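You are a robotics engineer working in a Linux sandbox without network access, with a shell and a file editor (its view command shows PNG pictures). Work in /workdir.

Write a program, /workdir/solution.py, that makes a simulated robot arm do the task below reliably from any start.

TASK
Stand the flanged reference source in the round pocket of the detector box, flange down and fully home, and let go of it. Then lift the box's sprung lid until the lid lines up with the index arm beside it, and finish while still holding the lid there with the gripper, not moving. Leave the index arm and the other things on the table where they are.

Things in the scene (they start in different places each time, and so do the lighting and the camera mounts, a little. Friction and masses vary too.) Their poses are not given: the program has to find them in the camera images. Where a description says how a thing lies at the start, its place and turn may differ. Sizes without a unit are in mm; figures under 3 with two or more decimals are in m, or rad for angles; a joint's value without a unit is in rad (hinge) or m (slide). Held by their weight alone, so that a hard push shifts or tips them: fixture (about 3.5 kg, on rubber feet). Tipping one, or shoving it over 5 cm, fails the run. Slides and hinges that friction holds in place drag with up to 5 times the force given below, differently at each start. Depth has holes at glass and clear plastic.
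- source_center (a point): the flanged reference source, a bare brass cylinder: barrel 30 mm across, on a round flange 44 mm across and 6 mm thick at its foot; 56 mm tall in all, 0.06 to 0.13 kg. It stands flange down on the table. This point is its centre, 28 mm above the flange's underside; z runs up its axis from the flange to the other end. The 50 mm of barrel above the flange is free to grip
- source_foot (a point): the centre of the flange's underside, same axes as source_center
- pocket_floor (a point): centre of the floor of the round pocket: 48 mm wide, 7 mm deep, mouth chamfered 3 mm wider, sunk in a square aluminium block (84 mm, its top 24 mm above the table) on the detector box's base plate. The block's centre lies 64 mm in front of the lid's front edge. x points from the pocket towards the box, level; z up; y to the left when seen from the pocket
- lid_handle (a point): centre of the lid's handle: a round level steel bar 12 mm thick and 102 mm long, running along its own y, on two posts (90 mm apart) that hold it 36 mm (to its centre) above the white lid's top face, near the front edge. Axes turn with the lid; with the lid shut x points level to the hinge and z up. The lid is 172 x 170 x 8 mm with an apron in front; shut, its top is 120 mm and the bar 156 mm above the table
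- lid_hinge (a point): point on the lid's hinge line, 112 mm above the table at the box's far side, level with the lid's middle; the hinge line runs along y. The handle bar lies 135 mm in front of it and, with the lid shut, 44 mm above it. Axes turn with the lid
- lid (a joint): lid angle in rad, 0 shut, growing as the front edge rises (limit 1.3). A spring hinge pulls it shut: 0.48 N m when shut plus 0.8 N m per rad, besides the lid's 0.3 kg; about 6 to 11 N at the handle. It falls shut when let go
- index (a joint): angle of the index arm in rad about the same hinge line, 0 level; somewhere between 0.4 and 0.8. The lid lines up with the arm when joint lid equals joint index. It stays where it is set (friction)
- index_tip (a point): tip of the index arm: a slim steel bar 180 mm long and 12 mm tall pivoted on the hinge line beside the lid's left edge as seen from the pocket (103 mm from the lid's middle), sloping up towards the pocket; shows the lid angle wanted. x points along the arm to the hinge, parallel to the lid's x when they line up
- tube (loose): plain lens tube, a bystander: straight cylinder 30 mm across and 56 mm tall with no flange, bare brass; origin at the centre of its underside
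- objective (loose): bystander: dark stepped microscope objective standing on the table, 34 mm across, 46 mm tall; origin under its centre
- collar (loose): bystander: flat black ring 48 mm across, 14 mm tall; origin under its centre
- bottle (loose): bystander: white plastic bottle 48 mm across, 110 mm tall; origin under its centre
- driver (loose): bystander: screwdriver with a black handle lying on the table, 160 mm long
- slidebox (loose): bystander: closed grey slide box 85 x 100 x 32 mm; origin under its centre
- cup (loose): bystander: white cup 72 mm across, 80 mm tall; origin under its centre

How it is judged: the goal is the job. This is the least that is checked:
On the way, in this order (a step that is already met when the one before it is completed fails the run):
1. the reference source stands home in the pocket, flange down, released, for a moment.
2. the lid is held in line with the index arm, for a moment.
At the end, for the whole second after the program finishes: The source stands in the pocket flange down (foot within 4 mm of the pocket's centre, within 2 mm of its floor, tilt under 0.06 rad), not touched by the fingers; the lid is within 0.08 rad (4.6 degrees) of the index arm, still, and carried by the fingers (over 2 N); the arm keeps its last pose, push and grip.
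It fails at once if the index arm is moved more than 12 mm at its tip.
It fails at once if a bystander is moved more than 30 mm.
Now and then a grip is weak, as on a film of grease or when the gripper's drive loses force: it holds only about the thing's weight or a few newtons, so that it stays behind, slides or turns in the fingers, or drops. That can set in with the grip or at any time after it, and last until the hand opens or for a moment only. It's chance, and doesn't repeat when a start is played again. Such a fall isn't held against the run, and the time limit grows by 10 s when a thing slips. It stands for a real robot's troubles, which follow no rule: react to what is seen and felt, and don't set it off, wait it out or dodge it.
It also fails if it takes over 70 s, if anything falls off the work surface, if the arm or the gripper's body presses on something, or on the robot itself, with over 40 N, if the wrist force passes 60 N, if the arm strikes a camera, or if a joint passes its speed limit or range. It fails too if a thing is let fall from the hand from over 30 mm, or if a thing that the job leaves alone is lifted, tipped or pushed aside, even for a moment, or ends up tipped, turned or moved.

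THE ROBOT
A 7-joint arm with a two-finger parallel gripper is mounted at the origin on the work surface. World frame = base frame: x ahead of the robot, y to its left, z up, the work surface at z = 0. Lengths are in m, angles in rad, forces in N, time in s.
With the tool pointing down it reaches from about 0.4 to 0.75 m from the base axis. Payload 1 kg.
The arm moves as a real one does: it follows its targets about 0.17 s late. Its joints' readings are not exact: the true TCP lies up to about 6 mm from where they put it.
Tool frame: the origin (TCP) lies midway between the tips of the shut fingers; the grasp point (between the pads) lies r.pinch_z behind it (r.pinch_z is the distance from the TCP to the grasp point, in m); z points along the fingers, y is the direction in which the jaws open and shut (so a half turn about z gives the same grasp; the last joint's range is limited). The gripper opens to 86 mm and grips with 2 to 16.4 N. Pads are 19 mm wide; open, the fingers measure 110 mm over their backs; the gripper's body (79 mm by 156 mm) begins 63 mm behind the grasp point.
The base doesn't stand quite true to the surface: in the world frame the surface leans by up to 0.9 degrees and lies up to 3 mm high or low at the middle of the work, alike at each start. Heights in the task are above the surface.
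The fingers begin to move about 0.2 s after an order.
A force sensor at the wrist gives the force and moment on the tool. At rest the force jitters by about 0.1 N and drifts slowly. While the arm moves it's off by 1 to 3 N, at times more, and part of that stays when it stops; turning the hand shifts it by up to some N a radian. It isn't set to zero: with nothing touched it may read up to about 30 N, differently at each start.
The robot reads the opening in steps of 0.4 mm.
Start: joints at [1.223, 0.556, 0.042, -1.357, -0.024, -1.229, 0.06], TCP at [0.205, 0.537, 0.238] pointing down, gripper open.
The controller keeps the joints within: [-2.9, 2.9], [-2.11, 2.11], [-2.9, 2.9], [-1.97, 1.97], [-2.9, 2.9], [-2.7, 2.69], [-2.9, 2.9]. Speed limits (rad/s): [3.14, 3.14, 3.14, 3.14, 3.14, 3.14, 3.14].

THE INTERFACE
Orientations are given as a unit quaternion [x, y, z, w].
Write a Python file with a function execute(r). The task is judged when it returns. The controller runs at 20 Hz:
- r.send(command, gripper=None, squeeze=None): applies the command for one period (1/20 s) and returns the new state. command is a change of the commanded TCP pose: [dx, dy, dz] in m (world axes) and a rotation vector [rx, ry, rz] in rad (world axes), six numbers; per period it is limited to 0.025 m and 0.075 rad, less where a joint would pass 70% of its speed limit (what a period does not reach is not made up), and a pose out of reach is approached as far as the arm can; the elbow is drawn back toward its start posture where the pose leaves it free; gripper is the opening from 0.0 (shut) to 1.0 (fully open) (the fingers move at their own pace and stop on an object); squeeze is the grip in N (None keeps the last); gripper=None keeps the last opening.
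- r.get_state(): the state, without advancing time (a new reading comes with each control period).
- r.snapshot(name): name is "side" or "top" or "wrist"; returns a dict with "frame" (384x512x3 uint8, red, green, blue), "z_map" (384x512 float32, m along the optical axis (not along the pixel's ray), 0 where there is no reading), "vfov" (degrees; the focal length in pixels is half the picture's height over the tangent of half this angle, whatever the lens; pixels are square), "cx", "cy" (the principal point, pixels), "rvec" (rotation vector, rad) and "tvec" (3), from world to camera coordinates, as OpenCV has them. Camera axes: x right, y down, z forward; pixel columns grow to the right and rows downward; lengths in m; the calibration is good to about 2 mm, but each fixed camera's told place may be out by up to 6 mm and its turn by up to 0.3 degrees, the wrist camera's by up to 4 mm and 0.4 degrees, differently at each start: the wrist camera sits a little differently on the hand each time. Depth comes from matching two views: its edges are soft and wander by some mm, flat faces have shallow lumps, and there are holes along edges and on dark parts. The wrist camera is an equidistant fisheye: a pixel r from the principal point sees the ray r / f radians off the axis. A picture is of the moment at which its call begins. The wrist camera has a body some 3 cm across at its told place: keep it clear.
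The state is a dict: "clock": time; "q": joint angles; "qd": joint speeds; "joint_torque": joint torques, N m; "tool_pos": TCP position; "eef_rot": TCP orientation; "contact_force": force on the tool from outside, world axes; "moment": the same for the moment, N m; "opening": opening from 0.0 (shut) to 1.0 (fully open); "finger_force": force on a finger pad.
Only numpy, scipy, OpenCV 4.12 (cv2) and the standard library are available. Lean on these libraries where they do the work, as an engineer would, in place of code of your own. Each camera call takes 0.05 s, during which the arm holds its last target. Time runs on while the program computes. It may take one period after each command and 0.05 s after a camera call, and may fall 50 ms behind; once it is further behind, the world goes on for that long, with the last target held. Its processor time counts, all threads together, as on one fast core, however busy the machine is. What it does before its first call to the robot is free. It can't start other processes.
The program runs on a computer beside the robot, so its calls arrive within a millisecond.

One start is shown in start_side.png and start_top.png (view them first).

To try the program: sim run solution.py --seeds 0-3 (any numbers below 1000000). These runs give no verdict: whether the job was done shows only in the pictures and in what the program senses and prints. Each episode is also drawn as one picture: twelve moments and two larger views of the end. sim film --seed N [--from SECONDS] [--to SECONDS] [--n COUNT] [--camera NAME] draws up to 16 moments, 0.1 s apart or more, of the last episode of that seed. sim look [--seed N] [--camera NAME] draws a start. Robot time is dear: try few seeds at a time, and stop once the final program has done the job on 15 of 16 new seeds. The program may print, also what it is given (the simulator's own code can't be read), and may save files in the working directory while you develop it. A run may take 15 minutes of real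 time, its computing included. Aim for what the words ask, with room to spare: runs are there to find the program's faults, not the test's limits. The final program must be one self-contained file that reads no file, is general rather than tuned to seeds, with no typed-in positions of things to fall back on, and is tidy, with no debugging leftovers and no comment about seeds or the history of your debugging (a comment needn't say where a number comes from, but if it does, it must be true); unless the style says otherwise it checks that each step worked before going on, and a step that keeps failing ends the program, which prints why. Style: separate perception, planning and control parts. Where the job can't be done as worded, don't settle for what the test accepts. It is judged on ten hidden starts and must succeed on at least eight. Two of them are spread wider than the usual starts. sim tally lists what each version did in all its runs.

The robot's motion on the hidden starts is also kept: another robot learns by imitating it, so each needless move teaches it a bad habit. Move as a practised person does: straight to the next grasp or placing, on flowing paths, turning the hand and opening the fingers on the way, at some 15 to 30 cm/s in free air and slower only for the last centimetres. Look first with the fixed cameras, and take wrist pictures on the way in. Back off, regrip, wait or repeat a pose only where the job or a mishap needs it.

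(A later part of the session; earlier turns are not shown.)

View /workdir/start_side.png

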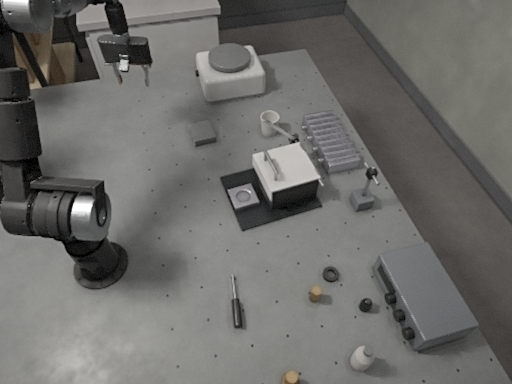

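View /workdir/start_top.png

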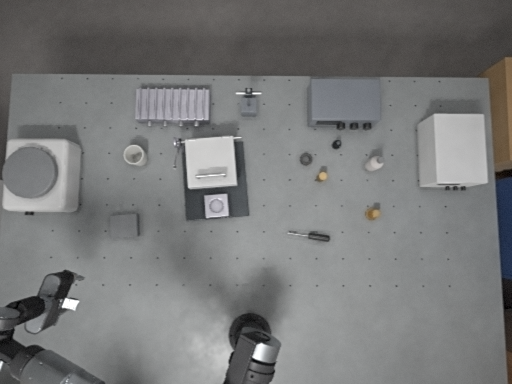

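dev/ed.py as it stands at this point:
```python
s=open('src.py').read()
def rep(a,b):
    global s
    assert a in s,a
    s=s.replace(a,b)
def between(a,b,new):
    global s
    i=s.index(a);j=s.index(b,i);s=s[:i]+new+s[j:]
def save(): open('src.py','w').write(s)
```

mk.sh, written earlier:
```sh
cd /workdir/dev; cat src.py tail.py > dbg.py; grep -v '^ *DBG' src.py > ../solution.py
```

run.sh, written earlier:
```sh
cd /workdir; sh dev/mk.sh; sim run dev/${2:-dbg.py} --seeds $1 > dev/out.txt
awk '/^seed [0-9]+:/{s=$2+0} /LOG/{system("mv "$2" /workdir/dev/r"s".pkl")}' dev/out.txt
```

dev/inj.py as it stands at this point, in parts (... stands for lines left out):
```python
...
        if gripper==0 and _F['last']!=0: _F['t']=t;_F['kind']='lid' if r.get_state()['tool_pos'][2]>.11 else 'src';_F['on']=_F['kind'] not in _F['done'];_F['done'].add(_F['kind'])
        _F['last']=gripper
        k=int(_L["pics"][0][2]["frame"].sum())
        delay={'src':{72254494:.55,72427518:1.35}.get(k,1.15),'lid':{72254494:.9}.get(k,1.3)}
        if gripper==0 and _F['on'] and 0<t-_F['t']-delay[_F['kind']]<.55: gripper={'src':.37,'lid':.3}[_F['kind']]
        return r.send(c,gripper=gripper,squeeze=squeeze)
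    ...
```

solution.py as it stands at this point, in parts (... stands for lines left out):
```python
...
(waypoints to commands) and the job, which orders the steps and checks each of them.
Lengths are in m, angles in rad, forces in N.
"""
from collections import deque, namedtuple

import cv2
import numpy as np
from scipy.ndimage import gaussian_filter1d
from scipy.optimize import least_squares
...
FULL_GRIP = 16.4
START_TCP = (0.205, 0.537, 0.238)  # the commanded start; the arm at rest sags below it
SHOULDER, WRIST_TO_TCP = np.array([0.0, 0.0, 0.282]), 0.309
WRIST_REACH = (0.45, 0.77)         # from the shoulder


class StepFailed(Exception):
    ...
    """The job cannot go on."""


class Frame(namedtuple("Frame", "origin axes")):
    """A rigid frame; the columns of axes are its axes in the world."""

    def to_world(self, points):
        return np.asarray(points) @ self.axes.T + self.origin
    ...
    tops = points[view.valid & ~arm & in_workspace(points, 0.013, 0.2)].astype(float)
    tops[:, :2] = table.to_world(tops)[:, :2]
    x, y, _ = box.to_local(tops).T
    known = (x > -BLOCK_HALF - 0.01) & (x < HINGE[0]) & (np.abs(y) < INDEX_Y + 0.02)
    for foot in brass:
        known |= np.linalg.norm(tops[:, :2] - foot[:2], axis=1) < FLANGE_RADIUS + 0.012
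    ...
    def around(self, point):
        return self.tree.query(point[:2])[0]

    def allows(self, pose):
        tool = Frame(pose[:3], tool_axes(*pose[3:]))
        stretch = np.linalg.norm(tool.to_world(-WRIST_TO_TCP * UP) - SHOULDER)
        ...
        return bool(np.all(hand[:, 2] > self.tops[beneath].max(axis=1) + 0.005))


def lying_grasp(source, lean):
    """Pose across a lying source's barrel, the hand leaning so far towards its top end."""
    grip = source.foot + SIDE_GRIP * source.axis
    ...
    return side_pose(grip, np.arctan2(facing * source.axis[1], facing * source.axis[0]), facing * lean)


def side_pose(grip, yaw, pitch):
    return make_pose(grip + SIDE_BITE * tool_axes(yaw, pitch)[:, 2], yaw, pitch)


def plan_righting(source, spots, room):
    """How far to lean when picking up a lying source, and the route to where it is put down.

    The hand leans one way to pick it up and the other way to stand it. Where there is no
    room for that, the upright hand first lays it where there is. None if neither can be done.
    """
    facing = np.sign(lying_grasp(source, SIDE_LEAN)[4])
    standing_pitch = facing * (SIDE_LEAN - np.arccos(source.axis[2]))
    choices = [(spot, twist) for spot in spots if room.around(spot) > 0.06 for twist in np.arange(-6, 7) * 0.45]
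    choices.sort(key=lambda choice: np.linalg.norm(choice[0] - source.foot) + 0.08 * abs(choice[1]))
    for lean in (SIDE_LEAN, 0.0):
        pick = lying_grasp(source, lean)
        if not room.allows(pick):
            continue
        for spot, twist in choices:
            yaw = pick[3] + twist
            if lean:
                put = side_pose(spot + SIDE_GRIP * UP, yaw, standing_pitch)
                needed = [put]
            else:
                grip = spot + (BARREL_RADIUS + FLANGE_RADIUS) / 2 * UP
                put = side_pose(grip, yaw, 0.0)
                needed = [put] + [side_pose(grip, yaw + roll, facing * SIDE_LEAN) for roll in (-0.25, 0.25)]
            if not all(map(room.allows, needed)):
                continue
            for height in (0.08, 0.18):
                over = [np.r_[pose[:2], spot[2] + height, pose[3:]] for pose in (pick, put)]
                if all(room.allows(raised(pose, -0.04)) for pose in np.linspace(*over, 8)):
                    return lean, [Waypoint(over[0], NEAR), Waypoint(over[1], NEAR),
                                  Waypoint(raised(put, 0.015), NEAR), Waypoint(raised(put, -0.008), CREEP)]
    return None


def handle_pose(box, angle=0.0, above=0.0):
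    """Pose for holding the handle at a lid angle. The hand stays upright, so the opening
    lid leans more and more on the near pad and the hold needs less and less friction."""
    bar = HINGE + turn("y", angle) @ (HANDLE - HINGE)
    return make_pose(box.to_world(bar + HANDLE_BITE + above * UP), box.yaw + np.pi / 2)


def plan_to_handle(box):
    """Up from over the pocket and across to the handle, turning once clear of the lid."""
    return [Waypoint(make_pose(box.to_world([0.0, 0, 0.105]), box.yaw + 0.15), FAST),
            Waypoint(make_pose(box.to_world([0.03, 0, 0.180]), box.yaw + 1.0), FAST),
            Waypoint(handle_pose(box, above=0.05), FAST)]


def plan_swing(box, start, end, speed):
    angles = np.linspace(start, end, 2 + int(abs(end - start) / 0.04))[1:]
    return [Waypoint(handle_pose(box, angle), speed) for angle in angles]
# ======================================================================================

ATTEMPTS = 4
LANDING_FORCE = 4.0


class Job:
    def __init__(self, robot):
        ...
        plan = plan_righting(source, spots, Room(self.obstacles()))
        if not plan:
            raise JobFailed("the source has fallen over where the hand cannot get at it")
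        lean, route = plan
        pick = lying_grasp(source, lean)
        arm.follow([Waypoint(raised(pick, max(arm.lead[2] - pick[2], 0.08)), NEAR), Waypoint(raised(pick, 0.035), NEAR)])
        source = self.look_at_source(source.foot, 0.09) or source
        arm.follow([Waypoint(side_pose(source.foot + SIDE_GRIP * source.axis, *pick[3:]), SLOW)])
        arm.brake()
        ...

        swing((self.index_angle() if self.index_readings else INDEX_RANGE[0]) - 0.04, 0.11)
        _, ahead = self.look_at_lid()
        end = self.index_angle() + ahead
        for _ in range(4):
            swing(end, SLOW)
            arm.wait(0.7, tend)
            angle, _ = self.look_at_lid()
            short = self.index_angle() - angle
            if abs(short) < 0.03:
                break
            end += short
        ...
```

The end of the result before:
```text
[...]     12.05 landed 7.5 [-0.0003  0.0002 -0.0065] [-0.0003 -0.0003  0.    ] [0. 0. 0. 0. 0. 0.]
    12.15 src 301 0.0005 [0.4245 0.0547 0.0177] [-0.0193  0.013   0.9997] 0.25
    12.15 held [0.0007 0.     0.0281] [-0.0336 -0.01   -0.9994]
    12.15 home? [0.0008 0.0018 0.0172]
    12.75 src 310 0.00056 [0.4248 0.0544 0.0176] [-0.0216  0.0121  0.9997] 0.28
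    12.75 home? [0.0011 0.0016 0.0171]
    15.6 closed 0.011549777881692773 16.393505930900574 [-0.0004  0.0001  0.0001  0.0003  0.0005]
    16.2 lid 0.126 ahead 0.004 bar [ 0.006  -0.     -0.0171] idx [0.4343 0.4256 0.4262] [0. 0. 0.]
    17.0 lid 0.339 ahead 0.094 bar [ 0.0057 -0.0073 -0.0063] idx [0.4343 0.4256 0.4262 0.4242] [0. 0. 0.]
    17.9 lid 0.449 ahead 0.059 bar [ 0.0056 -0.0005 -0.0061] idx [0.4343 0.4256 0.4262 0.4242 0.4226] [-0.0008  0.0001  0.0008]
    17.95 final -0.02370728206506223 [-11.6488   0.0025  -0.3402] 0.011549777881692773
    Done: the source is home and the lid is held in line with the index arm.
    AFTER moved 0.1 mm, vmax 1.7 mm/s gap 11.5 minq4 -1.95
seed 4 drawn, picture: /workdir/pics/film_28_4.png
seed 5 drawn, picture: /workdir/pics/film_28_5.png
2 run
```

```bash
cd /workdir/dev; python3 - <<'E'
from ed import *
between("def lying_grasp","def handle_pose",'''def side_pose(grip, yaw, pitch):
    """Pose with the fingertips just past a point on the barrel's axis."""
    return make_pose(grip + SIDE_BITE * tool_axes(yaw, pitch)[:, 2], yaw, pitch)


def lying_grasps(source, leans, room):
    """The possible poses across a lying source's barrel, the hand leaning so far towards
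    its top end, each with the sign of the pitch that leans that way."""
    grip = source.foot + SIDE_GRIP * source.axis
    for lean, sign in product(leans, (1, -1)):
        pose = side_pose(grip, np.arctan2(sign * source.axis[1], sign * source.axis[0]), sign * lean)
        if room.allows(pose):
            yield pose, sign


def plan_regrasp(pick, put, room):
    """Route that lifts from one low pose and sets down at another; None if it is blocked."""
    for height in (0.07, 0.12, 0.18):
        over = [raised(pose, pick[2] + height - pose[2]) for pose in (pick, put)]
        if all(room.clear(raised(pose, -0.04)) for pose in np.linspace(*over, 8)):
            return [Waypoint(over[0], NEAR), Waypoint(over[1], NEAR),
                    Waypoint(raised(put, 0.015), NEAR), Waypoint(raised(put, -0.008), CREEP)]
    return None


def plan_righting(source, spots, room):
    """The pose to pick a lying source up with, and the route to where it is put down.

    The hand leans one way to pick it up and the other way to stand it. Where there is no
    room for that, it is first laid where there is. None if neither can be done.
    """
    places = sorted(product([spot for spot in spots if room.around(spot) > 0.06], np.arange(-6, 7) * 0.45),
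                    key=lambda place: np.linalg.norm(place[0] - source.foot) + 0.08 * abs(place[1]))

    def standing(spot, yaw, pitch, sign):
        return [side_pose(spot + SIDE_GRIP * UP, yaw, pitch - sign * np.arccos(source.axis[2]))]

    def lying(spot, yaw, pitch, sign):
        grip = spot + (BARREL_RADIUS + FLANGE_RADIUS) / 2 * UP
        next_picks = [side_pose(grip, yaw + rolled, sign * SIDE_LEAN) for rolled in (-0.25, 0.25)]
        return [side_pose(grip, yaw, pitch)] + next_picks

    for poses_for, leans in ((standing, [SIDE_LEAN]), (lying, np.array([0, 0.5, -0.5, -1]) * SIDE_LEAN)):
        for (pick, sign), (spot, twist) in product(lying_grasps(source, leans, room), places):
            poses = poses_for(spot, pick[3] + twist, pick[4], sign)
            route = all(map(room.allows, poses)) and plan_regrasp(pick, poses[0], room)
            if route:
                return pick, route
    return None


''')
between("    def allows","def side_pose",'''    def clear(self, pose):
        hand = Frame(pose[:3], tool_axes(*pose[3:])).to_world(self.hand)
        _, beneath = self.tree.query(hand[:, :2], k=4, distance_upper_bound=0.013)
        return np.all(hand[:, 2] > self.tops[beneath].max(axis=1) + 0.005)

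    def allows(self, pose):
        stretch = np.linalg.norm(pose[:3] - WRIST_TO_TCP * tool_axes(*pose[3:])[:, 2] - SHOULDER)
        twist = abs(pose[3] - np.arctan2(pose[1], pose[0]))
        return WRIST_REACH[0] < stretch < WRIST_REACH[1] and twist < WRIST_TWIST and self.clear(pose)


''')
rep("WRIST_REACH = (0.45, 0.77)         # from the shoulder\n","WRIST_REACH = (0.42, 0.77)         # from the shoulder\nWRIST_TWIST = 2.1                  # of the hand, either way from facing outwards\n")
rep("namedtuple\n\n","namedtuple\nfrom itertools import product\n\n")
rep('''        lean, route = plan
        DBG('righting',lean,lying_grasp(source, lean),route[1].pose)
        pick = lying_grasp(source, lean)
''','''        pick, route = plan
        DBG('righting',pick,route[1].pose)
''')
rep("(np.abs(y) < INDEX_Y + 0.02)","(np.abs(y) < INDEX_Y + 0.025)")
rep("        end = self.index_angle() + ahead\n","        end = self.index_angle() * (1 + WRIST_GIVE) + ahead\n")
rep("LANDING_FORCE = 4.0\n","LANDING_FORCE = 4.0\nWRIST_GIVE = 0.03  # share of the swing that the wrist yields to the lid's spring\n")
rep("abs(short) < 0.03:","abs(short) < 0.035:")
save()
E
cat > t5.py <<'E'
import pickle,sys,time
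exec(open('src.py').read());np.set_printoptions(precision=3,suppress=True,linewidth=200,legacy='1.25')
def DBG(*a,img=None): pass
P=pickle.load(open('r4.pkl','rb'))['pics'];T=View(P[0][2],Lens(P[0][2],False));tb=find_table(T);box=find_box(T,tb);br=find_brass(T,tb);cl=find_clutter(T,tb,box,br)
box=Frame(np.array([.47,.193,0]),turn('z',-.256));room=Room(map_obstacles(cl,box,br[1:]));sh=np.arange(-4,5)*.04
for f in ([.44,.067,.023],[.44,0,.022],[.46,-.15,.022],[.55,-.25,.022]):
  for h in 1.17+np.arange(8)*np.pi/4:
    s=Source(np.array(f),unit(np.array([np.cos(h),np.sin(h),-.14])));t=time.process_time();p=plan_righting(s,s.foot*[1,1,0]+grid(sh,sh,0),room)
    print(f,round(h,1),p and (p[0],p[1][1].pose),round(time.process_time()-t,2))
E
python3 t5.py; sed -i 's/.get(k,1.15)/.get(k,1.3)/' inj.py; sh mk.sh; cat dbg.py inj.py > fault.py; sh run.sh 4-6 fault.py; grep -v ' index \[\|LOG\| edge\|printed\| handle \[\|pocket \[\| held\| lid 0' out.txt | cut -c1-150
```

```text
[0.44, 0.067, 0.023] 1.2 None 0.0
[0.44, 0.067, 0.023] 2.0 (array([0.429, 0.095, 0.013, 1.955, 0.8  ]), array([ 0.438,  0.072,  0.133,  1.955, -0.91 ])) 0.0
[0.44, 0.067, 0.023] 2.7 (array([ 0.405,  0.082,  0.012, -0.401,  0.4  ]), array([ 0.44 , -0.056,  0.132,  1.399,  0.4  ])) 0.05
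[0.44, 0.067, 0.023] 3.5 None 0.0
[0.44, 0.067, 0.023] 4.3 (array([ 0.426,  0.034,  0.011, -1.972,  0.   ]), array([ 0.44 ,  0.027,  0.131, -1.072,  0.   ])) 0.01
[0.44, 0.067, 0.023] 5.1 (array([ 0.451,  0.039,  0.013, -1.186,  0.8  ]), array([ 0.442,  0.062,  0.133, -1.186, -0.91 ])) 0.0
[0.44, 0.067, 0.023] 5.9 None 0.0
[0.44, 0.067, 0.023] 6.7 None 0.0
[0.44, 0, 0.022] 1.2 (array([0.454, 0.033, 0.01 , 1.17 , 0.   ]), array([ 0.44, -0.08,  0.08,  0.72,  0.  ])) 0.01
[0.44, 0, 0.022] 2.0 (array([0.429, 0.028, 0.012, 1.955, 0.8  ]), array([ 0.438,  0.005,  0.082,  1.955, -0.91 ])) 0.0
[0.44, 0, 0.022] 2.7 (array([ 0.405,  0.015,  0.011, -0.401,  0.4  ]), array([ 0.44 , -0.043,  0.131,  1.399,  0.4  ])) 0.03
[0.44, 0, 0.022] 3.5 (array([ 0.404, -0.014,  0.011,  0.385,  0.4  ]), array([ 0.44 , -0.003,  0.131,  1.735,  0.4  ])) 0.02
[0.44, 0, 0.022] 4.3 (array([ 0.426, -0.033,  0.01 , -1.972,  0.   ]), array([ 0.44 , -0.   ,  0.08 , -1.522,  0.   ])) 0.01
[0.44, 0, 0.022] 5.1 (array([ 0.451, -0.028,  0.012, -1.186,  0.8  ]), array([ 0.442,  0.035,  0.082, -1.186, -0.91 ])) 0.0
[0.44, 0, 0.022] 5.9 (array([ 0.468, -0.012,  0.012, -0.401,  0.8  ]), array([ 0.441, -0.005,  0.082, -1.301, -0.91 ])) 0.0
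[0.44, 0, 0.022] 6.7 (array([0.473, 0.013, 0.01 , 0.385, 0.   ]), array([ 0.44 , -0.04 ,  0.08 , -0.065,  0.   ])) 0.01
[0.46, -0.15, 0.022] 1.2 (array([ 0.472, -0.122,  0.012,  1.17 ,  0.8  ]), array([ 0.462, -0.145,  0.082,  1.17 , -0.91 ])) 0.0
[0.46, -0.15, 0.022] 2.0 (array([ 0.447, -0.117,  0.01 , -1.186, -0.   ]), array([ 0.46 , -0.15 ,  0.08 , -1.636,  0.   ])) 0.01
[0.46, -0.15, 0.022] 2.7 (array([ 0.427, -0.136,  0.01 , -0.401, -0.   ]), array([ 0.46 , -0.15 ,  0.08 , -1.751,  0.   ])) 0.02
[0.46, -0.15, 0.022] 3.5 (array([ 0.427, -0.163,  0.01 ,  0.385, -0.   ]), array([ 0.5  , -0.15 ,  0.08 ,  0.835,  0.   ])) 0.01
[0.46, -0.15, 0.022] 4.3 (array([ 0.448, -0.178,  0.012, -1.972,  0.8  ]), array([ 0.458, -0.155,  0.082, -1.972, -0.91 ])) 0.0
[0.46, -0.15, 0.022] 5.1 (array([ 0.471, -0.178,  0.012, -1.186,  0.8  ]), array([ 0.502, -0.155,  0.082, -1.186, -0.91 ])) 0.0
[0.46, -0.15, 0.022] 5.9 (array([ 0.488, -0.162,  0.012, -0.401,  0.8  ]), array([ 0.501, -0.155,  0.082, -1.301, -0.91 ])) 0.01
[0.46, -0.15, 0.022] 6.7 (array([ 0.488, -0.139,  0.012,  0.385,  0.8  ]), array([ 0.464, -0.146,  0.082,  0.835, -0.91 ])) 0.0
[0.55, -0.25, 0.022] 1.2 (array([ 0.562, -0.222,  0.012,  1.17 ,  0.8  ]), array([ 0.552, -0.245,  0.082,  1.17 , -0.91 ])) 0.0
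[0.55, -0.25, 0.022] 2.0 (array([ 0.539, -0.222,  0.012, -1.186, -0.8  ]), array([ 0.508, -0.245,  0.082, -1.186,  0.91 ])) 0.0
[0.55, -0.25, 0.022] 2.7 (array([ 0.517, -0.236,  0.01 , -0.401, -0.   ]), array([ 0.59 , -0.25 ,  0.08 , -0.401,  0.   ])) 0.0
[0.55, -0.25, 0.022] 3.5 (array([ 0.517, -0.263,  0.01 ,  0.385, -0.   ]), array([ 0.59 , -0.25 ,  0.08 ,  0.385,  0.   ])) 0.01
[0.55, -0.25, 0.022] 4.3 (array([ 0.536, -0.283,  0.01 , -1.972,  0.   ]), array([ 0.55 , -0.21 ,  0.08 , -1.972,  0.   ])) 0.01
[0.55, -0.25, 0.022] 5.1 (array([ 0.563, -0.283,  0.01 , -1.186,  0.   ]), array([ 0.51 , -0.25 ,  0.08 , -1.186,  0.   ])) 0.0
[0.55, -0.25, 0.022] 5.9 (array([ 0.583, -0.264,  0.01 , -0.401,  0.   ]), array([ 0.51 , -0.21 ,  0.08 , -0.401,  0.   ])) 0.01
[0.55, -0.25, 0.022] 6.7 (array([ 0.583, -0.237,  0.01 ,  0.385,  0.   ]), array([ 0.51 , -0.25 ,  0.08 ,  0.385,  0.   ])) 0.0
seed 4: ran (10.0 s)
  peaks (forces smoothed over 0.04 s; joint_speed as a share of its limit): {'wrist_N': 2.38, 'joint_speed': 0.18}
    0.1 survey [ 0.465   0.1915 -0.0016] -0.1911730973222631 [array([ 0.4158, -0.0962, -0.0002]), array([ 0.4793, -0.3797,  0.0021])] [-0.0006 -0.0011
    3.05 src 344 0.00049 [ 0.4223 -0.1025  0.002 ] [-0.0148  0.0149  0.9998] 0.29
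    3.45 src 311 0.00048 [ 0.4216 -0.1027  0.0019] [-0.0122  0.0181  0.9998] 0.33
    4.45 closed 0.029957236380640635 16.375641524791718 [ 0.0003  0.0001  0.0008 -0.0004 -0.0006]
    4.45 carry [ 0.4221 -0.1022  0.0699 -0.1912  0.    ] [ 0.4479  0.0585  0.0767 -0.2265  0.0081] [ 0.4698  0.1945  0.0825 -0.2565  0.0149]
    5.8 src 307 0.00051 [0.4478 0.0511 0.0261] [ 0.1185  0.9914 -0.0554] 0.14
    6.85 src 315 0.00049 [0.4406 0.0678 0.0227] [0.3876 0.9218 0.01  ] 0.12
    6.85 home? [ 0.0044 -0.1269  0.0227]
    6.8 s, seating the source, attempt 1: the source has dropped from the fingers
    7.2 src 315 0.00049 [0.4402 0.0685 0.023 ] [ 0.4057  0.914  -0.0035] 0.13
    7.5 src 327 0.00049 [0.4398 0.0669 0.0233] [ 0.3963  0.9181 -0.0043] 0.09
    Stopped: the source has fallen over where the hand cannot get at it.
    AFTER moved 3.8 mm, vmax 11.6 mm/s gap 63.9 minq4 -1.91
seed 5: ran (40.4 s)
  peaks (forces smoothed over 0.04 s; joint_speed as a share of its limit): {'wrist_N': 17.0, 'joint_speed': 0.5}
    0.1 survey [ 0.4177  0.0511 -0.0028] -0.06648779519989072 [array([ 0.5566, -0.225 ,  0.0001]), array([ 0.563 , -0.3452,  0.0007])] [-0.0019 -0.002
    3.7 src 345 0.00055 [ 0.5609 -0.2335  0.0044] [-0.0209  0.0163  0.9996] 0.33
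    4.1 src 344 0.00054 [ 0.5605 -0.2333  0.0043] [-0.0067  0.0082  0.9999] 0.32
    5.1 closed 0.029957236380640635 16.375622749328613 [-0.0002  0.0002 -0.0009 -0.0003  0.0031]
    5.1 carry [ 0.5611 -0.233   0.0723 -0.0665  0.    ] [ 0.4298 -0.1049  0.0769 -0.1064  0.0056] [ 0.4239  0.0538  0.0808 -0.1402  0.0103]
    6.65 src 304 0.00054 [ 0.446  -0.1306  0.0246] [-0.1463  0.9773 -0.1535] 0.1
    7.85 src 341 0.00057 [ 0.4269 -0.132   0.0241] [-0.0252  0.9896 -0.1414] 0.13
    7.85 home? [ 0.0289 -0.1826  0.0234]
    7.8 s, seating the source, attempt 1: the source has dropped from the fingers
    8.4 src 315 0.00051 [ 0.4267 -0.1322  0.0243] [-0.0108  0.9879 -0.1545] 0.12
    8.7 src 306 0.00054 [ 0.4266 -0.1315  0.0239] [-0.0052  0.9886 -0.1505] 0.14
    8.7 righting [ 0.4271 -0.0957  0.0115  1.5761  0.    ] [ 0.3873 -0.2113  0.0815  1.1261  0.    ]
    10.6 src 310 0.00047 [ 0.4267 -0.1313  0.0242] [ 0.0034  0.9881 -0.1539] 0.13
    11.95 closed 0.029596305821837733 16.372175216674805 [ 0.0002  0.0002  0.0006 -0.0005  0.    ]
    16.45 src 321 0.00051 [ 0.3721 -0.245   0.0249] [ 0.4483  0.8818 -0.1465] 0.12
    17.55 src 310 0.00058 [ 0.372  -0.2462  0.0249] [ 0.4384  0.8871 -0.1443] 0.13
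    17.85 src 309 0.00047 [ 0.3717 -0.2454  0.0247] [ 0.4521  0.8806 -0.142 ] 0.1
    17.85 righting [ 0.3865 -0.2181  0.0147  1.0965  0.8   ] [ 0.375  -0.2404  0.0847  1.0965 -0.9133]
    19.65 src 313 0.00116 [ 0.3969 -0.1954  0.016 ] [-0.4374 -0.8783  0.193 ] 0.0
    21.0 closed 0.029957236380640635 16.388074457645416 [-0.0003  0.0002  0.0006 -0.0009  0.0002]
    26.4 src 337 0.00053 [ 0.3774 -0.2464  0.0028] [-0.006   0.0111  0.9999] 0.34
    27.45 src 365 0.00047 [ 0.3767 -0.2466  0.0029] [-0.0088  0.0087  0.9999] 0.35
    27.85 src 346 0.00052 [ 0.3768 -0.2463  0.0029] [-0.0183  0.0108  0.9998] 0.32
    28.85 closed 0.029957236380640635 16.362537145614624 [ 0.003  -0.0001  0.0009 -0.0007 -0.0004]
    28.85 carry [ 0.3771 -0.246   0.0709 -0.1402  0.    ] [ 0.4211 -0.0871  0.0772 -0.1402  0.0104] [ 0.427   0.0538  0.0825 -0.1402  0.0192]
    30.25 src 303 0.0004 [ 0.4202 -0.0766  0.0503] [-0.      0.0112  0.9999] 0.13
    30.55 src 332 0.0004 [ 0.4281 -0.008   0.0533] [0.0026 0.017  0.9999] 0.14
    30.85 src 334 0.00037 [0.4268 0.0392 0.0552] [-0.0052  0.0012  1.    ] 0.14
    32.15 landed 7.5 [ 0.0007  0.0001 -0.0065] [-0.0019 -0.0001  0.    ] [0.0027 0.     0.     0.     0.0003 0.    ]
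    32.25 src 326 0.00052 [0.4253 0.0527 0.0175] [-0.0236  0.0266  0.9994] 0.24
    32.25 home? [0.002  0.0003 0.0169]
    32.85 src 318 0.00055 [0.4253 0.0531 0.0176] [-0.0214  0.0134  0.9997] 0.29
    32.85 home? [0.002  0.0007 0.017 ]
    35.75 closed 0.011549777881692773 16.39158859848976 [-0.0005  0.0006  0.0002 -0.0004  0.0008]
    38.05 final 0.005299553953282354 [-12.7055   0.097    1.041 ] 0.011549777881692773
    AFTER moved 1.4 mm, vmax 7.1 mm/s gap 11.5 minq4 -1.96
seed 6: ran (40.8 s)
  peaks (forces smoothed over 0.04 s; joint_speed as a share of its limit): {'wrist_N': 18.13, 'joint_speed': 0.51}
    0.1 survey [0.4557 0.0714 0.0027] -0.0668862151257785 [array([ 0.3992, -0.3206,  0.0048]), array([ 0.5441, -0.2104,  0.0051])] [ 0.0005 -0.0022  0
    3.95 src 306 0.00045 [ 0.3987 -0.3264  0.0091] [-0.0089  0.0123  0.9999] 0.28
    4.35 src 354 0.00049 [ 0.3983 -0.3263  0.0091] [-0.0171  0.0034  0.9998] 0.31
    5.35 closed 0.029957236380640635 16.363897025585175 [-0.0002  0.0003 -0.0006  0.0001  0.003 ]
    5.35 carry [ 0.3986 -0.3261  0.0771 -0.0669  0.    ] [ 0.4308 -0.111   0.0823 -0.0759  0.011 ] [ 0.458   0.071   0.0867 -0.0834  0.0203]
    8.15 src 334 0.00059 [ 0.4135 -0.1581  0.029 ] [-0.2434  0.9581 -0.151 ] 0.14
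    8.15 home? [-0.0254 -0.2308  0.0227]
    8.1 s, seating the source, attempt 1: the source slipped out of the fingers
    8.8 src 334 0.00061 [ 0.4135 -0.1597  0.0295] [-0.2348  0.9586 -0.1611] 0.09
    9.1 src 307 0.00054 [ 0.413  -0.1587  0.0292] [-0.2397  0.9589 -0.1517] 0.16
    9.1 righting [ 0.4051 -0.124   0.0168 -1.3258 -0.    ] [ 0.4538 -0.1986  0.0868 -1.7758  0.    ]
    10.75 src 318 0.00045 [ 0.4132 -0.1587  0.03  ] [-0.2356  0.9582 -0.1625] 0.19
    12.1 closed 0.029596305821837733 16.376299560070038 [ 0.0002  0.0002  0.0006 -0.0004 -0.    ]
    16.45 src 306 0.00055 [ 0.4476 -0.2332  0.0308] [ 0.2306  0.9613 -0.1508] 0.18
    17.9 src 351 0.00054 [ 0.4482 -0.2328  0.0302] [ 0.1917  0.9712 -0.1412] 0.18
    18.2 src 339 0.00057 [ 0.448  -0.2322  0.0302] [ 0.21    0.966  -0.1506] 0.13
    18.2 righting [ 0.4553 -0.2024  0.0199  1.3568  0.8   ] [ 0.4499 -0.2268  0.0899  1.3568 -0.9219]
    20.15 src 316 0.00043 [ 0.4485 -0.2297  0.0288] [ 0.206   0.9675 -0.147 ] 0.14
    21.5 closed 0.029596305821837733 16.39907866716385 [ 0.0003  0.0001  0.0006 -0.0013  0.0002]
    26.95 src 317 0.00049 [ 0.4539 -0.227   0.0082] [-0.0169 -0.0001  0.9999] 0.36
    28.2 src 356 0.0005 [ 0.4535 -0.2265  0.0083] [-0.0202  0.0165  0.9997] 0.36
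    28.6 src 345 0.00053 [ 0.4533 -0.2263  0.0083] [-0.0173  0.0144  0.9997] 0.32
    29.6 closed 0.029957236380640635 16.37703627347946 [ 0.0025  0.0002 -0.     -0.0009  0.0017]
    29.6 carry [ 0.4536 -0.2259  0.0763 -0.0834  0.    ] [ 0.4575 -0.065   0.0822 -0.0834  0.0109] [ 0.4607  0.0711  0.0872 -0.0834  0.0202]
    30.95 src 309 0.00044 [ 0.4596 -0.0617  0.0562] [0.0003 0.016  0.9999] 0.14
    31.25 src 327 0.00044 [0.4614 0.0077 0.0585] [0.008  0.0138 0.9999] 0.15
    31.6 src 327 0.00044 [0.4573 0.0601 0.0598] [0.0143 0.0132 0.9998] 0.15
    32.9 landed 5.5 [ 0.0011  0.0002 -0.0065] [-0.002  -0.0001  0.    ] [0.0025 0.     0.     0.     0.     0.    ]
    33.0 src 303 0.00055 [0.4594 0.0715 0.0227] [-0.0106  0.0116  0.9999] 0.23
    33.0 home? [0.0018 0.0013 0.0169]
    33.6 src 308 0.00049 [0.4595 0.0717 0.0228] [-0.0125  0.0011  0.9999] 0.26
    33.6 home? [0.0019 0.0014 0.017 ]
    36.5 closed 0.011549777881692773 16.401578038930893 [-0.0004  0.0002 -0.0001 -0.0007  0.001 ]
    38.45 final 0.01743084653012006 [-14.7459  -0.8408   7.6449] 0.011549777881692773
    AFTER moved 0.7 mm, vmax 2.3 mm/s gap 11.5 minq4 -1.90
seed 4 drawn, picture: /workdir/pics/film_31_4.png
seed 5 drawn, picture: /workdir/pics/film_31_5.png
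seed 6 drawn, picture: /workdir/pics/film_31_6.png
3 run
```

View /workdir/pics/film_31_6.png

```bash
cd /workdir/dev; grep ' lid 0' out.txt; sed -n '/^# Control/,$p' src.py
```

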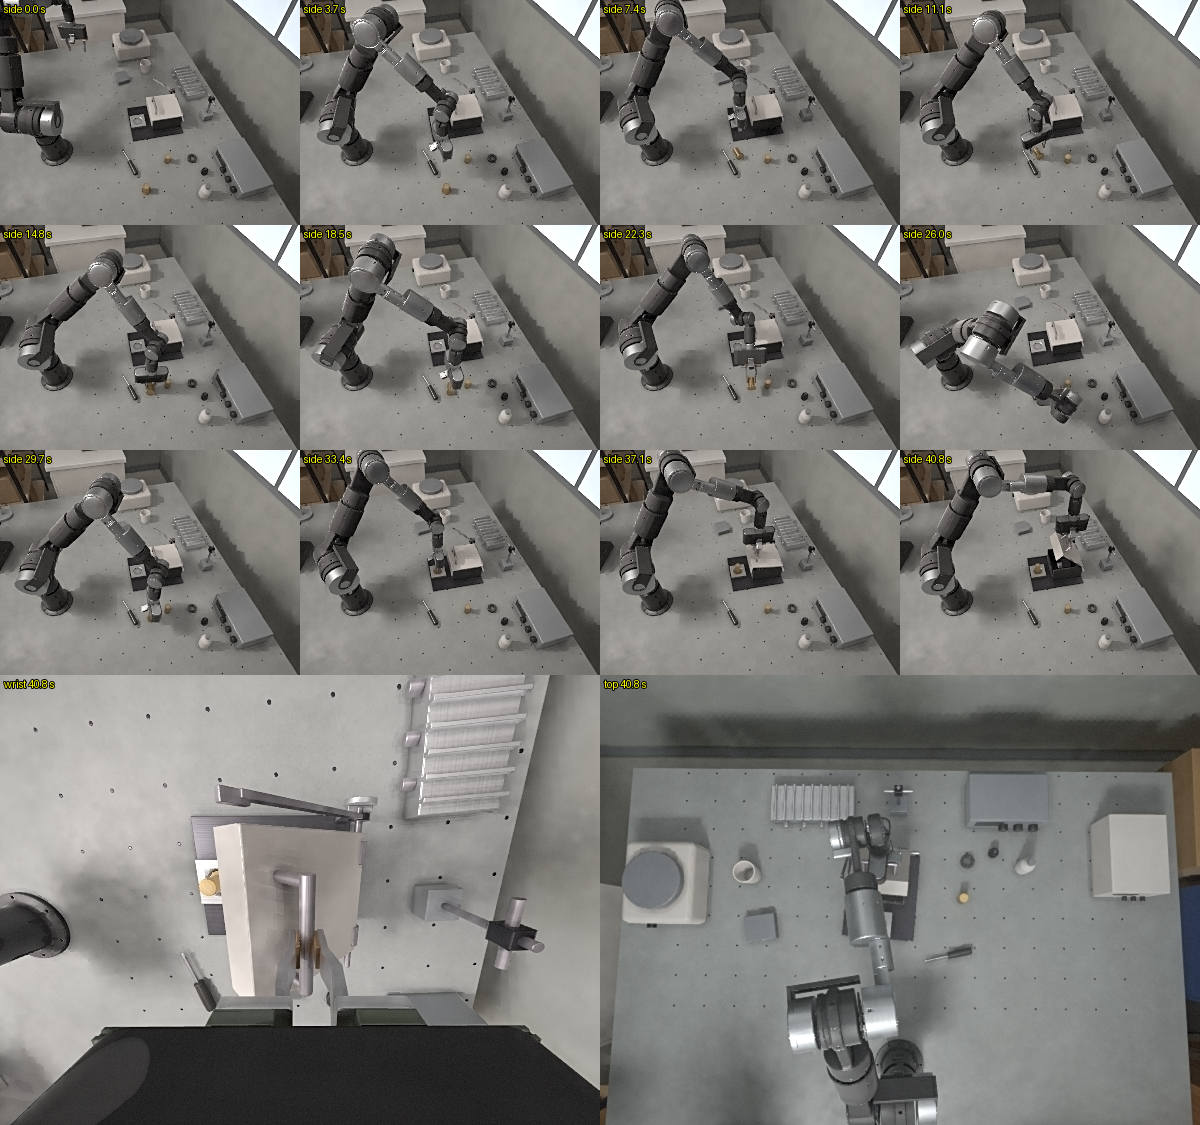

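```text
    36.35 lid 0.12 ahead 0.005 bar [ 0.0055  0.     -0.017 ] idx [0.4345 0.4267 0.4264] [-0.0003  0.      0.0001]
    37.15 lid 0.359 ahead 0.071 bar [ 0.0057 -0.0071 -0.0104] idx [0.4345 0.4267 0.4264 0.4246] [-0.0003  0.      0.0001]
    38.0 lid 0.421 ahead 0.037 bar [ 0.0056 -0.0004 -0.0104] idx [0.4345 0.4267 0.4264 0.4246 0.4228] [-0.0019  0.0003  0.0016]
    37.5 lid 0.437 ahead 0.01 bar [ 0.0061 -0.0002 -0.0156] idx [0.7324 0.8009 0.8009] [-0.0001  0.      0.    ]
    38.4 lid 0.783 ahead 0.014 bar [ 0.0058 -0.     -0.0126] idx [0.7324 0.8009 0.8009 0.8004] [-0.0009  0.0001  0.0017]
# Control
# ======================================================================================

class Arm:
    """Runs a lead pose along waypoints, smooths it, and steers the arm after it."""

    PERIOD, TURN_RATE = 0.05, 1.2
    MAX_SHIFT, MAX_TURN = 0.0249, 0.074
    SMOOTHING = np.hanning(10)[1:-1] / np.hanning(10).sum()
    LAG = np.array([0.04, 0.08, 0.19, 0.35, 0.30, 0.04, 0.0])  # weights of past commands, oldest first
    PLAY = np.repeat([0.008, 0.03], 3)  # following error that joint friction explains
    WAKING = 1.0  # s until the arm has come up from its sag at the start

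    def __init__(self, robot):
        self.robot = robot
        self.state = robot.get_state()
        self.clock = self.state["clock"]
        self.lead = make_pose(START_TCP, self.pose[3])
        self.trail = deque([self.lead] * len(self.SMOOTHING), len(self.SMOOTHING))
        self.sent = deque([np.r_[self.lead, 0]] * len(self.LAG), len(self.LAG))
        self.lost = np.zeros(6)    # commanded motion that the arm did not make
        self.trim = np.zeros(3)    # shift of the path, asked for by touch or by sight
        self.miss = np.zeros(3)
        self.touching = False
        self.opening = None

    @property
    def tool(self):
        return tool_frame(self.state)

    @property
    def reading(self):
        """The measured pose, with the roll appended."""
        tool = self.tool
        return np.r_[tool.origin, Rotation.from_matrix(tool.axes * [1, -1, -1]).as_euler("ZYX")]

    @property
    def pose(self):
        return self.reading[:5]

    @property
    def gap(self):
        return self.state["opening"] * FULL_OPENING

    @property
    def force(self):
        return np.array(self.state["contact_force"])

    def set_gap(self, gap):
        self.opening = gap / FULL_OPENING

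    def follow(self, route, until=lambda: False):
        """Lead along a route and return what until() left of it. The arm is then still
        under way, so that the next route flows on from this one."""
        route = deque(route)
        while route and not until():
            self._step(route)
        return list(route)

    def wait(self, seconds, until=lambda: False):
        """Keep to the lead pose for at most so long; True if until() came true."""
        for _ in range(round(seconds / self.PERIOD)):
            self._step(deque())
            if until():
                return True
        return False

    def arrived(self, tolerance):
        return np.linalg.norm(self.pose[:3] - self.lead[:3] - self.trim) < tolerance

    def stop_descent(self, press):
        """End a slow descent at once, with the target so far below the present height."""
        self.lead = np.r_[self.lead[:2], self.pose[2] - press, self.lead[3:]]
        self.trail.extend([self.lead] * len(self.trail))

    def centre(self):
        """Trim against the level distance from the lead pose, with a PI law."""
        miss = np.r_[self.lead[:2] - self.pose[:2], 0]
        self.trim = np.clip(self.trim + 0.55 * (miss - self.miss) + 0.04 * miss, -0.008, 0.008)
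        self.miss = miss

    def leave_contact(self):
        """Go back to free motion, from the pose that the trim has led to."""
        shift = np.r_[self.trim, 0, 0]
        self.lead = self.lead + shift
        self.trail.extend([pose + shift for pose in self.trail])
        self.trim, self.miss, self.touching = np.zeros(3), np.zeros(3), False

    def brake(self):
        """Come smoothly to rest from a fast move."""
        self.wait(0.5, until=lambda: self.arrived(0.003))

    def _advance(self, route):
        time_left = self.PERIOD
        while route and time_left > 0:
            offset = route[0].pose - self.lead
            duration = max(np.linalg.norm(offset[:3]) / route[0].speed,
                           np.linalg.norm(offset[3:]) / self.TURN_RATE)
            self.lead = route.popleft().pose if duration <= time_left else self.lead + offset * time_left / duration
            time_left -= duration
        self.trail.append(self.lead)

    def _step(self, route):
        missed = round((self.robot.get_state()["clock"] - self.clock) / self.PERIOD)
        self.sent.extend([self.sent[-1]] * missed)
        for _ in range(1 + min(missed, 1)):
            self._advance(route)
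        wanted = np.r_[self.SMOOTHING @ np.array(self.trail), 0] + np.r_[self.trim, 0, 0, 0] + self.lost
        last = self.sent[-1]
        change = wanted - last
        change[:3] /= max(1, np.linalg.norm(change[:3]) / self.MAX_SHIFT)
        change[3:] /= max(1, np.linalg.norm(change[3:]) / self.MAX_TURN)
        self.sent.append(last + change)
        spin = Rotation.from_euler("ZYX", self.sent[-1][3:]) * Rotation.from_euler("ZYX", last[3:]).inv()
        self.state = self.robot.send(np.r_[change[:3], spin.as_rotvec()], gripper=self.opening, squeeze=FULL_GRIP)
        self.clock = self.state["clock"]
        if not self.touching and self.clock > self.WAKING:
            behind = self.LAG @ np.array(self.sent) - self.lost - self.reading
            self.lost += 0.3 * behind * (np.abs(behind) > self.PLAY)
        DBGSTEP(self)


class Cameras:
    """Takes pictures; the wrist camera's place is corrected by a look at the fingers."""

    def __init__(self, robot):
        self.robot = robot
        self.lenses = {}
        self.wrist_offset = None

    def _shoot(self, name):
        shot = self.robot.snapshot(name)
        if name not in self.lenses:
            self.lenses[name] = Lens(shot, fisheye=name == "wrist")
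        return shot, self.lenses[name]

    def fixed(self, name):
        return View(*self._shoot(name))

    def wrist(self):
        """A wrist view, with the tool's frame and the finger gap at that moment."""
        state = self.robot.get_state()
        shot, lens = self._shoot("wrist")
        tool = tool_frame(state)
        if self.wrist_offset is None:
            self.wrist_offset = find_camera_offset(View(shot, lens), tool)
        return View(shot, lens, tool.axes @ self.wrist_offset), tool, state["opening"] * FULL_OPENING


# ======================================================================================
# The job
# ======================================================================================

ATTEMPTS = 4
LANDING_FORCE = 4.0
WRIST_GIVE = 0.03  # share of the swing that the wrist yields to the lid's spring


class Job:
    def __init__(self, robot):
        self.arm, self.cameras = Arm(robot), Cameras(robot)
        self.table = self.box = self.clutter = None
        self.brass = []          # rough feet of the brass things, the source's first
        self.held = None         # the source in tool axes, while it is held
        self.pocket_seen = self.source_seen = False
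        self.index_readings = []

    def run(self):
        try:
            self.survey()
            self.persist("seating the source", self.seat_source)
            self.persist("holding the lid", self.hold_lid)
        except JobFailed as failure:
            self.arm.brake()
            print(f"Stopped: {failure}.")
        else:
            print("Done: the source is home and the lid is held in line with the index arm.")

    def persist(self, name, step):
        for attempt in range(1, ATTEMPTS + 1):
            try:
                return step()
            except StepFailed as failure:
                print(f"{self.arm.clock:.1f} s, {name}, attempt {attempt}: {failure}")
        raise JobFailed(f"{name} failed {ATTEMPTS} times")

    # ---- looking around ----

    def on_table(self, points):
        """World points from points whose z is a height above the table."""
        normal = self.table.axes[:, 2]
        level = (self.table.origin - points * [1, 1, 0]) @ normal / normal[2]
        return points + np.multiply.outer(level, UP)

    def survey(self):
        for name in ("top", "top", "side"):
            view = self.cameras.fixed(name)
            table = find_table(view)
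            box, brass = find_box(view, table), find_brass(view, table)
            if box and brass:
                break
        else:
            raise JobFailed("the fixed cameras do not show both the box and the source")
        self.table = find_table(self.cameras.wrist()[0])
        self.box = Frame(self.on_table(box.origin), self.table.axes @ box.axes)
        self.brass = [self.on_table(foot) for foot in brass]
        self.clutter = self.on_table(find_clutter(view, table, box, brass))
        DBG('survey',self.box.origin,self.box.yaw,self.brass,self.cameras.wrist_offset)

    def obstacles(self):
        return map_obstacles(self.clutter, self.box, self.brass[1:])

    def note_pocket(self, view):
        box = (measure_pocket if self.pocket_seen else find_pocket)(view, self.box)
        if box:
            self.box, self.pocket_seen = box, True

    def note_source(self, source):
        """Keep the source's place. Its first sighting also shows how far the survey is off."""
        if not self.source_seen:
            error = (source.foot - self.brass[0]) * [1, 1, 0]
            self.clutter, self.brass = self.clutter + error, [foot + error for foot in self.brass]
        self.brass[0], self.source_seen = source.foot, True

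    def relocate_source(self):
        """Open the hand, lift it clear and find where the source has got to."""
        arm = self.arm
        arm.set_gap(SOURCE_GAP)
        arm.wait(0.6, until=lambda: arm.gap > RELEASE_GAP)
        arm.leave_contact()
        below = self.on_table(arm.lead[:3] * [1, 1, 0])
        clear = np.maximum(arm.lead[:3], below + 0.11 * UP)
        arm.follow([Waypoint(make_pose(clear, arm.lead[3], pitch), NEAR) for pitch in (arm.lead[4] / 2, 0.0)])
        arm.brake()
        source = self.look_at_source(below, 0.2)
        if source:
            self.note_source(source)
            return source
        for name in ("side", "top"):
            view = self.cameras.fixed(name)
            for foot in map(self.on_table, find_brass(view, find_table(view))):
                if all(np.linalg.norm(foot - other) > 0.035 for other in self.brass[1:]):
                    self.brass[0] = foot
                    return None
        raise JobFailed("no camera shows the source any more")

    def is_home(self, source):
        x, y, z = self.box.to_local(source.foot)
        DBG('home?',np.array([x,y,z]))
        return np.hypot(x, y) < 0.006 and abs(z - BLOCK_TOP + POCKET_DEPTH) < 0.002 and source.axis[2] > np.cos(UPRIGHT)

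    # ---- the source ----

    def seat_source(self):
        source, yaw = self.approach_source()
        try:
            for _ in range(3):
                if not is_lying(source):
                    break
                self.right_source(source)
                self.relocate_source()
                source, yaw = self.approach_source()
            self.grip_source(source, yaw)
            self.carry_source()
            self.lower_source()
            self.release_source()
        except StepFailed:
            source = self.relocate_source()
            if not (source and self.is_home(source)):
                raise
        self.arm.set_gap(RELEASE_GAP)
        self.arm.follow(plan_to_handle(self.box))

    def look_at_source(self, near, reach=0.055):
        return measure_source(*self.cameras.wrist(), near, reach)

    def approach_source(self):
        """Head for a place above the source, with a look at the pocket in passing.
        Returns the source as the wrist camera sees it, and the yaw to grasp it with."""
        arm, rough, obstacles = self.arm, Source(self.brass[0], UP), self.obstacles()
        yaw = plan_grasp_yaw(rough.foot, self.box.yaw, obstacles)
        arm.set_gap(SOURCE_GAP)
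        route = plan_transit(arm.lead, plan_grasp(rough, yaw, 0.075), hand_parts(SOURCE_GAP), obstacles)
        if not self.pocket_seen:
            route = arm.follow(route, until=lambda: abs(self.box.to_local(arm.pose[:3])[1]) < 0.02)
            self.note_pocket(self.cameras.wrist()[0])
        arm.follow(route)
        reach = 0.15 if self.source_seen else 0.055
        source = self.look_at_source(rough.foot, reach)
        if not source:
            arm.brake()
            source = self.look_at_source(rough.foot, reach)
        if not source:
            self.brass.append(self.brass.pop(0))
            raise StepFailed("no flanged cylinder stands where it was expected")
        return source, yaw

    def right_source(self, source):
        """Stand a fallen source up again, or else lay it where that can be done."""
        arm = self.arm
        for _ in range(12):
            arm.wait(0.25)
            before, source = source, self.look_at_source(source.foot, 0.12) or source
            if np.linalg.norm(source.foot - before.foot) < 0.002:
                break
        shifts = np.arange(-4, 5) * 0.04
        spots = self.on_table(source.foot * [1, 1, 0] + grid(shifts, shifts, 0))
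        plan = plan_righting(source, spots, Room(self.obstacles()))
        if not plan:
            raise JobFailed("the source has fallen over where the hand cannot get at it")
        pick, route = plan
        DBG('righting',pick,route[1].pose)
        arm.follow([Waypoint(raised(pick, max(arm.lead[2] - pick[2], 0.08)), NEAR), Waypoint(raised(pick, 0.035), NEAR)])
        source = self.look_at_source(source.foot, 0.09) or source
        arm.follow([Waypoint(side_pose(source.foot + SIDE_GRIP * source.axis, *pick[3:]), SLOW)])
        arm.brake()
        self.close_on(2 * BARREL_RADIUS, "the fallen source")
        arm.leave_contact()
        self.carry(route[:-1])
        arm.brake()
        free = arm.force[2]

        def landed():
            return arm.force[2] - free > LANDING_FORCE

        arm.touching = True
        if not self.carry(route[-1:], landed):
            arm.wait(0.5, landed)
        arm.stop_descent(press=0.0)

    def close_on(self, width, name):
        """Shut the fingers and check that they stop on a thing of this width."""
        arm = self.arm
        arm.set_gap(0)
        arm.wait(0.8, until=lambda: arm.gap < width + 0.008)
        arm.touching = True
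        gaps = deque(maxlen=3)
        arm.wait(0.6, until=lambda: gaps.append(arm.gap) or len(gaps) == 3 and np.ptp(gaps) < 0.0005)
        DBG('closed',arm.gap,arm.state['finger_force'],arm.pose-arm.lead)
        if abs(arm.gap - width) > 0.004:
            raise StepFailed(f"the fingers did not close on {name}")

    def grip_source(self, source, yaw):
        """Come down round the barrel, with one more look on the way, and grip it."""
        arm = self.arm
        if is_lying(source):
            raise StepFailed("the source is still lying on its side")
        arm.follow([Waypoint(plan_grasp(source, yaw, short_by), NEAR) for short_by in (0.038, 0.02)])
        source = self.look_at_source(source.foot) or source
        self.note_source(source)
        arm.follow([Waypoint(plan_grasp(source, yaw), SLOW)])
        arm.wait(0.8, until=lambda: arm.arrived(0.012))
        self.close_on(2 * BARREL_RADIUS, "the barrel")
        self.note_held(source, arm.tool)
        arm.leave_contact()

    def note_held(self, source, tool):
        DBG('held',tool.to_local(source.foot),source.axis @ tool.axes)
        self.held = Source(tool.to_local(source.foot), source.axis @ tool.axes)
        if self.held.foot[2] > SOURCE_HEIGHT or abs(self.held.axis[1]) > 0.7:
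            raise StepFailed("the source has dropped from the fingers")

    def look_at_pocket(self):
        """Update the pocket and the held source from one picture."""
        view, tool, gap = self.cameras.wrist()
        self.note_pocket(view)
        source = measure_source(view, tool, gap, tool.to_world(self.held.foot), 0.045)
        if source:
            self.note_held(source, tool)

    def held_source(self):
        tool = self.arm.tool
        return Source(tool.to_world(self.held.foot), tool.axes @ self.held.axis)

    def foot_from_mouth(self):
        return self.box.to_local(self.held_source().foot) - BLOCK_TOP * UP

    def over_pocket(self, height):
        """Pose that has the held source's foot so far above the pocket's mouth."""
        return plan_standing(self.held, self.box.to_world((BLOCK_TOP + height) * UP), self.box.yaw)

    def check_held(self):
        if self.arm.gap < 2 * BARREL_RADIUS - 0.006:
            raise StepFailed("the source slipped out of the fingers")

    def carry(self, route, until=lambda: False):
        return self.arm.follow(route, lambda: self.check_held() or until())

    def carry_source(self):
        """Carry the source to above the pocket, aiming by wrist pictures on the way."""
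        goal = self.over_pocket(HOVER)
        parts = hand_parts(2 * BARREL_RADIUS, loaded=True)
        route = plan_transit(self.arm.lead, goal, parts, self.obstacles(), rise=0.04)
        DBG('carry',route[0].pose,route[len(route)//2].pose,route[-2].pose)
        for distance in (0.14, 0.07):
            route = self.carry(route, until=lambda: np.hypot(*self.foot_from_mouth()[:2]) < distance)
            self.look_at_pocket()
            shift = self.over_pocket(HOVER) - goal
            goal = goal + shift
            route = [Waypoint(point.pose + shift, NEAR) for point in route] or [Waypoint(goal, NEAR)]
        self.carry(route)
        if not self.pocket_seen:
            raise JobFailed("the wrist camera does not show the pocket where it was expected")

    def lower_source(self):
        """Lower the source into the pocket, and see that it is on the floor."""
        for _ in range(3):
            self.carry([Waypoint(self.over_pocket(HOVER - 0.008), SLOW / 2)])
            self.look_at_pocket()
            self.descend_to_floor()
            self.look_at_pocket()
            if self.is_home(self.held_source()):
                return
            if -self.held.axis[2] < np.cos(UPRIGHT) or self.held.foot[2] < GRASP_HEIGHT - 0.006:
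                raise StepFailed("the source has shifted in the fingers")
            self.carry([Waypoint(self.over_pocket(HOVER), SLOW)])
        raise StepFailed("the flange does not go down into the pocket")

    def descend_to_floor(self):
        """Go down until the source lands. There is no pause on the way, since joints that
        have stopped stick, and the hand then veers as it starts again."""
        arm = self.arm
        free = deque([arm.force[2]], maxlen=8)

        def landed():
            height = self.foot_from_mouth()[2]
            if height < HOVER - 0.005:
                arm.centre()
            if height > 0.01:
                free.append(arm.force[2])
            return arm.force[2] - np.median(free) > LANDING_FORCE or height < -POCKET_DEPTH

        arm.touching = True
        if not self.carry([Waypoint(self.over_pocket(HOVER - 0.011), CREEP),
                           Waypoint(self.over_pocket(-POCKET_DEPTH - 0.003), CREEP)], landed):
            arm.wait(0.7, landed)
        DBG('landed',round(arm.force[2]-np.median(free),1),self.foot_from_mouth(),arm.trim,arm.lost)
        arm.stop_descent(press=0.0003)
        arm.wait(arm.PERIOD)

    def release_source(self):
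        """Let go, rise clear of the barrel, and see that the source has stayed home."""
        arm = self.arm
        arm.set_gap(RELEASE_GAP)
        if not arm.wait(1.5, until=lambda: arm.gap > 2 * BARREL_RADIUS + 0.003):
            raise JobFailed("the fingers do not open")
        arm.leave_contact()
        arm.follow([Waypoint(make_pose(self.box.to_world(0.085 * UP), self.box.yaw), NEAR)])
        source = self.look_at_source(self.box.to_world(BLOCK_TOP * UP))
        if source and not self.is_home(source):
            raise StepFailed("the source did not stay home when it was let go")

    # ---- the lid ----

    def hold_lid(self):
        try:
            self.reach_handle()
            free = self.arm.force
            self.close_on(2 * HANDLE_RADIUS, "the handle")
            self.swing_lid(free)
        except StepFailed:
            self.let_lid_down()
            raise

    def note_index(self, view):
        angle = measure_index(view, self.box)
        if angle is not None:
            self.index_readings.append(angle)

    def index_angle(self):
        if not self.index_readings:
            raise StepFailed("the index arm was not seen")
        return np.median(self.index_readings)

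    def reach_handle(self):
        """Come down astride the handle, looking twice on the way."""
        seen = False
        for above, speed in ((0.022, SLOW), (0.0, SLOW)):
            view = self.cameras.wrist()[0]
            box = measure_handle(view, self.box)
            if box:
                self.box, seen = box, True
                DBG('handle',box.to_world(HANDLE),box.yaw)
                self.note_index(view)
            if not (seen or above):
                raise StepFailed("the handle was not seen")
            self.arm.follow([Waypoint(handle_pose(self.box, above=above), speed)])
        self.arm.wait(0.8, until=lambda: self.arm.arrived(0.005))

    def hand_angle(self, tcp):
        """The lid angle for which the hand's place is meant."""
        x, _, z = self.box.to_local(tcp) - HANDLE_BITE - HINGE
        return np.arctan2(z, -x) - np.arctan2(HANDLE[2] - HINGE[2], HINGE[0] - HANDLE[0])

    def handle_gone(self):
        return self.arm.gap < HANDLE_RADIUS

    def look_at_lid(self):
        """The lid's angle, and how far the hand is ahead of it."""
        view, tool, _ = self.cameras.wrist()
        self.note_index(view)
        angle = measure_lid(view, self.box)
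        if angle is None:
            raise StepFailed("the lid was not seen")
        ahead = self.hand_angle(tool.origin) - angle
        bar = self.box.to_world(HINGE + turn("y", angle) @ (HANDLE - HINGE))
        DBG('lid',round(angle,3),'ahead',round(ahead,3),'bar',tool.to_local(bar),'idx',np.array(self.index_readings),self.arm.trim)
        if tool.to_local(bar)[2] > -0.003:
            raise StepFailed("the handle has slid to the fingertips")
        return angle, ahead

    def swing_lid(self, free):
        """Swing the lid up to the index arm, yielding to any push along the hinge's radius."""
        arm, box = self.arm, self.box

        def tend():
            if self.handle_gone():
                raise StepFailed("the handle slipped out of the fingers")
            radial = box.axes @ turn("y", self.hand_angle(arm.pose[:3])) @ unit(HANDLE - HINGE)
            push = (arm.force - free) @ radial
            arm.trim = np.clip(arm.trim + 4e-5 * (push - np.clip(push, -6, 6)) * radial, -0.006, 0.006)
            return False

        def swing(end, speed):
            arm.follow(plan_swing(box, self.hand_angle(arm.lead[:3]), end, speed), tend)

        swing((self.index_angle() if self.index_readings else INDEX_RANGE[0]) - 0.04, 0.11)
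        _, ahead = self.look_at_lid()
        end = self.index_angle() * (1 + WRIST_GIVE) + ahead
        for _ in range(4):
            swing(end, SLOW)
            arm.wait(0.7, tend)
            angle, _ = self.look_at_lid()
            short = self.index_angle() - angle
            if abs(short) < 0.035:
                break
            end += short
        else:
            raise StepFailed("the lid does not settle in line with the index arm")
        arm.wait(arm.PERIOD, tend)
        DBG('final',short,box.axes.T@(arm.force-free),arm.gap)
        if np.linalg.norm(arm.force - free) < 2:
            raise StepFailed("the lid's pull is not felt")

    def let_lid_down(self):
        """Shut the lid if it is still held, let go, and return to above the handle."""
        arm = self.arm
        angle = self.hand_angle(arm.lead[:3])
        if arm.touching and not self.handle_gone():
            arm.follow(plan_swing(self.box, angle, 0.03, SLOW), self.handle_gone)
            arm.wait(0.3)
        arm.set_gap(RELEASE_GAP)
        arm.wait(0.6, until=lambda: arm.gap > 3 * HANDLE_RADIUS)
        arm.leave_contact()
        arm.follow([Waypoint(handle_pose(self.box, above=0.05), NEAR)])


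def execute(r):
    Job(r).run()
```

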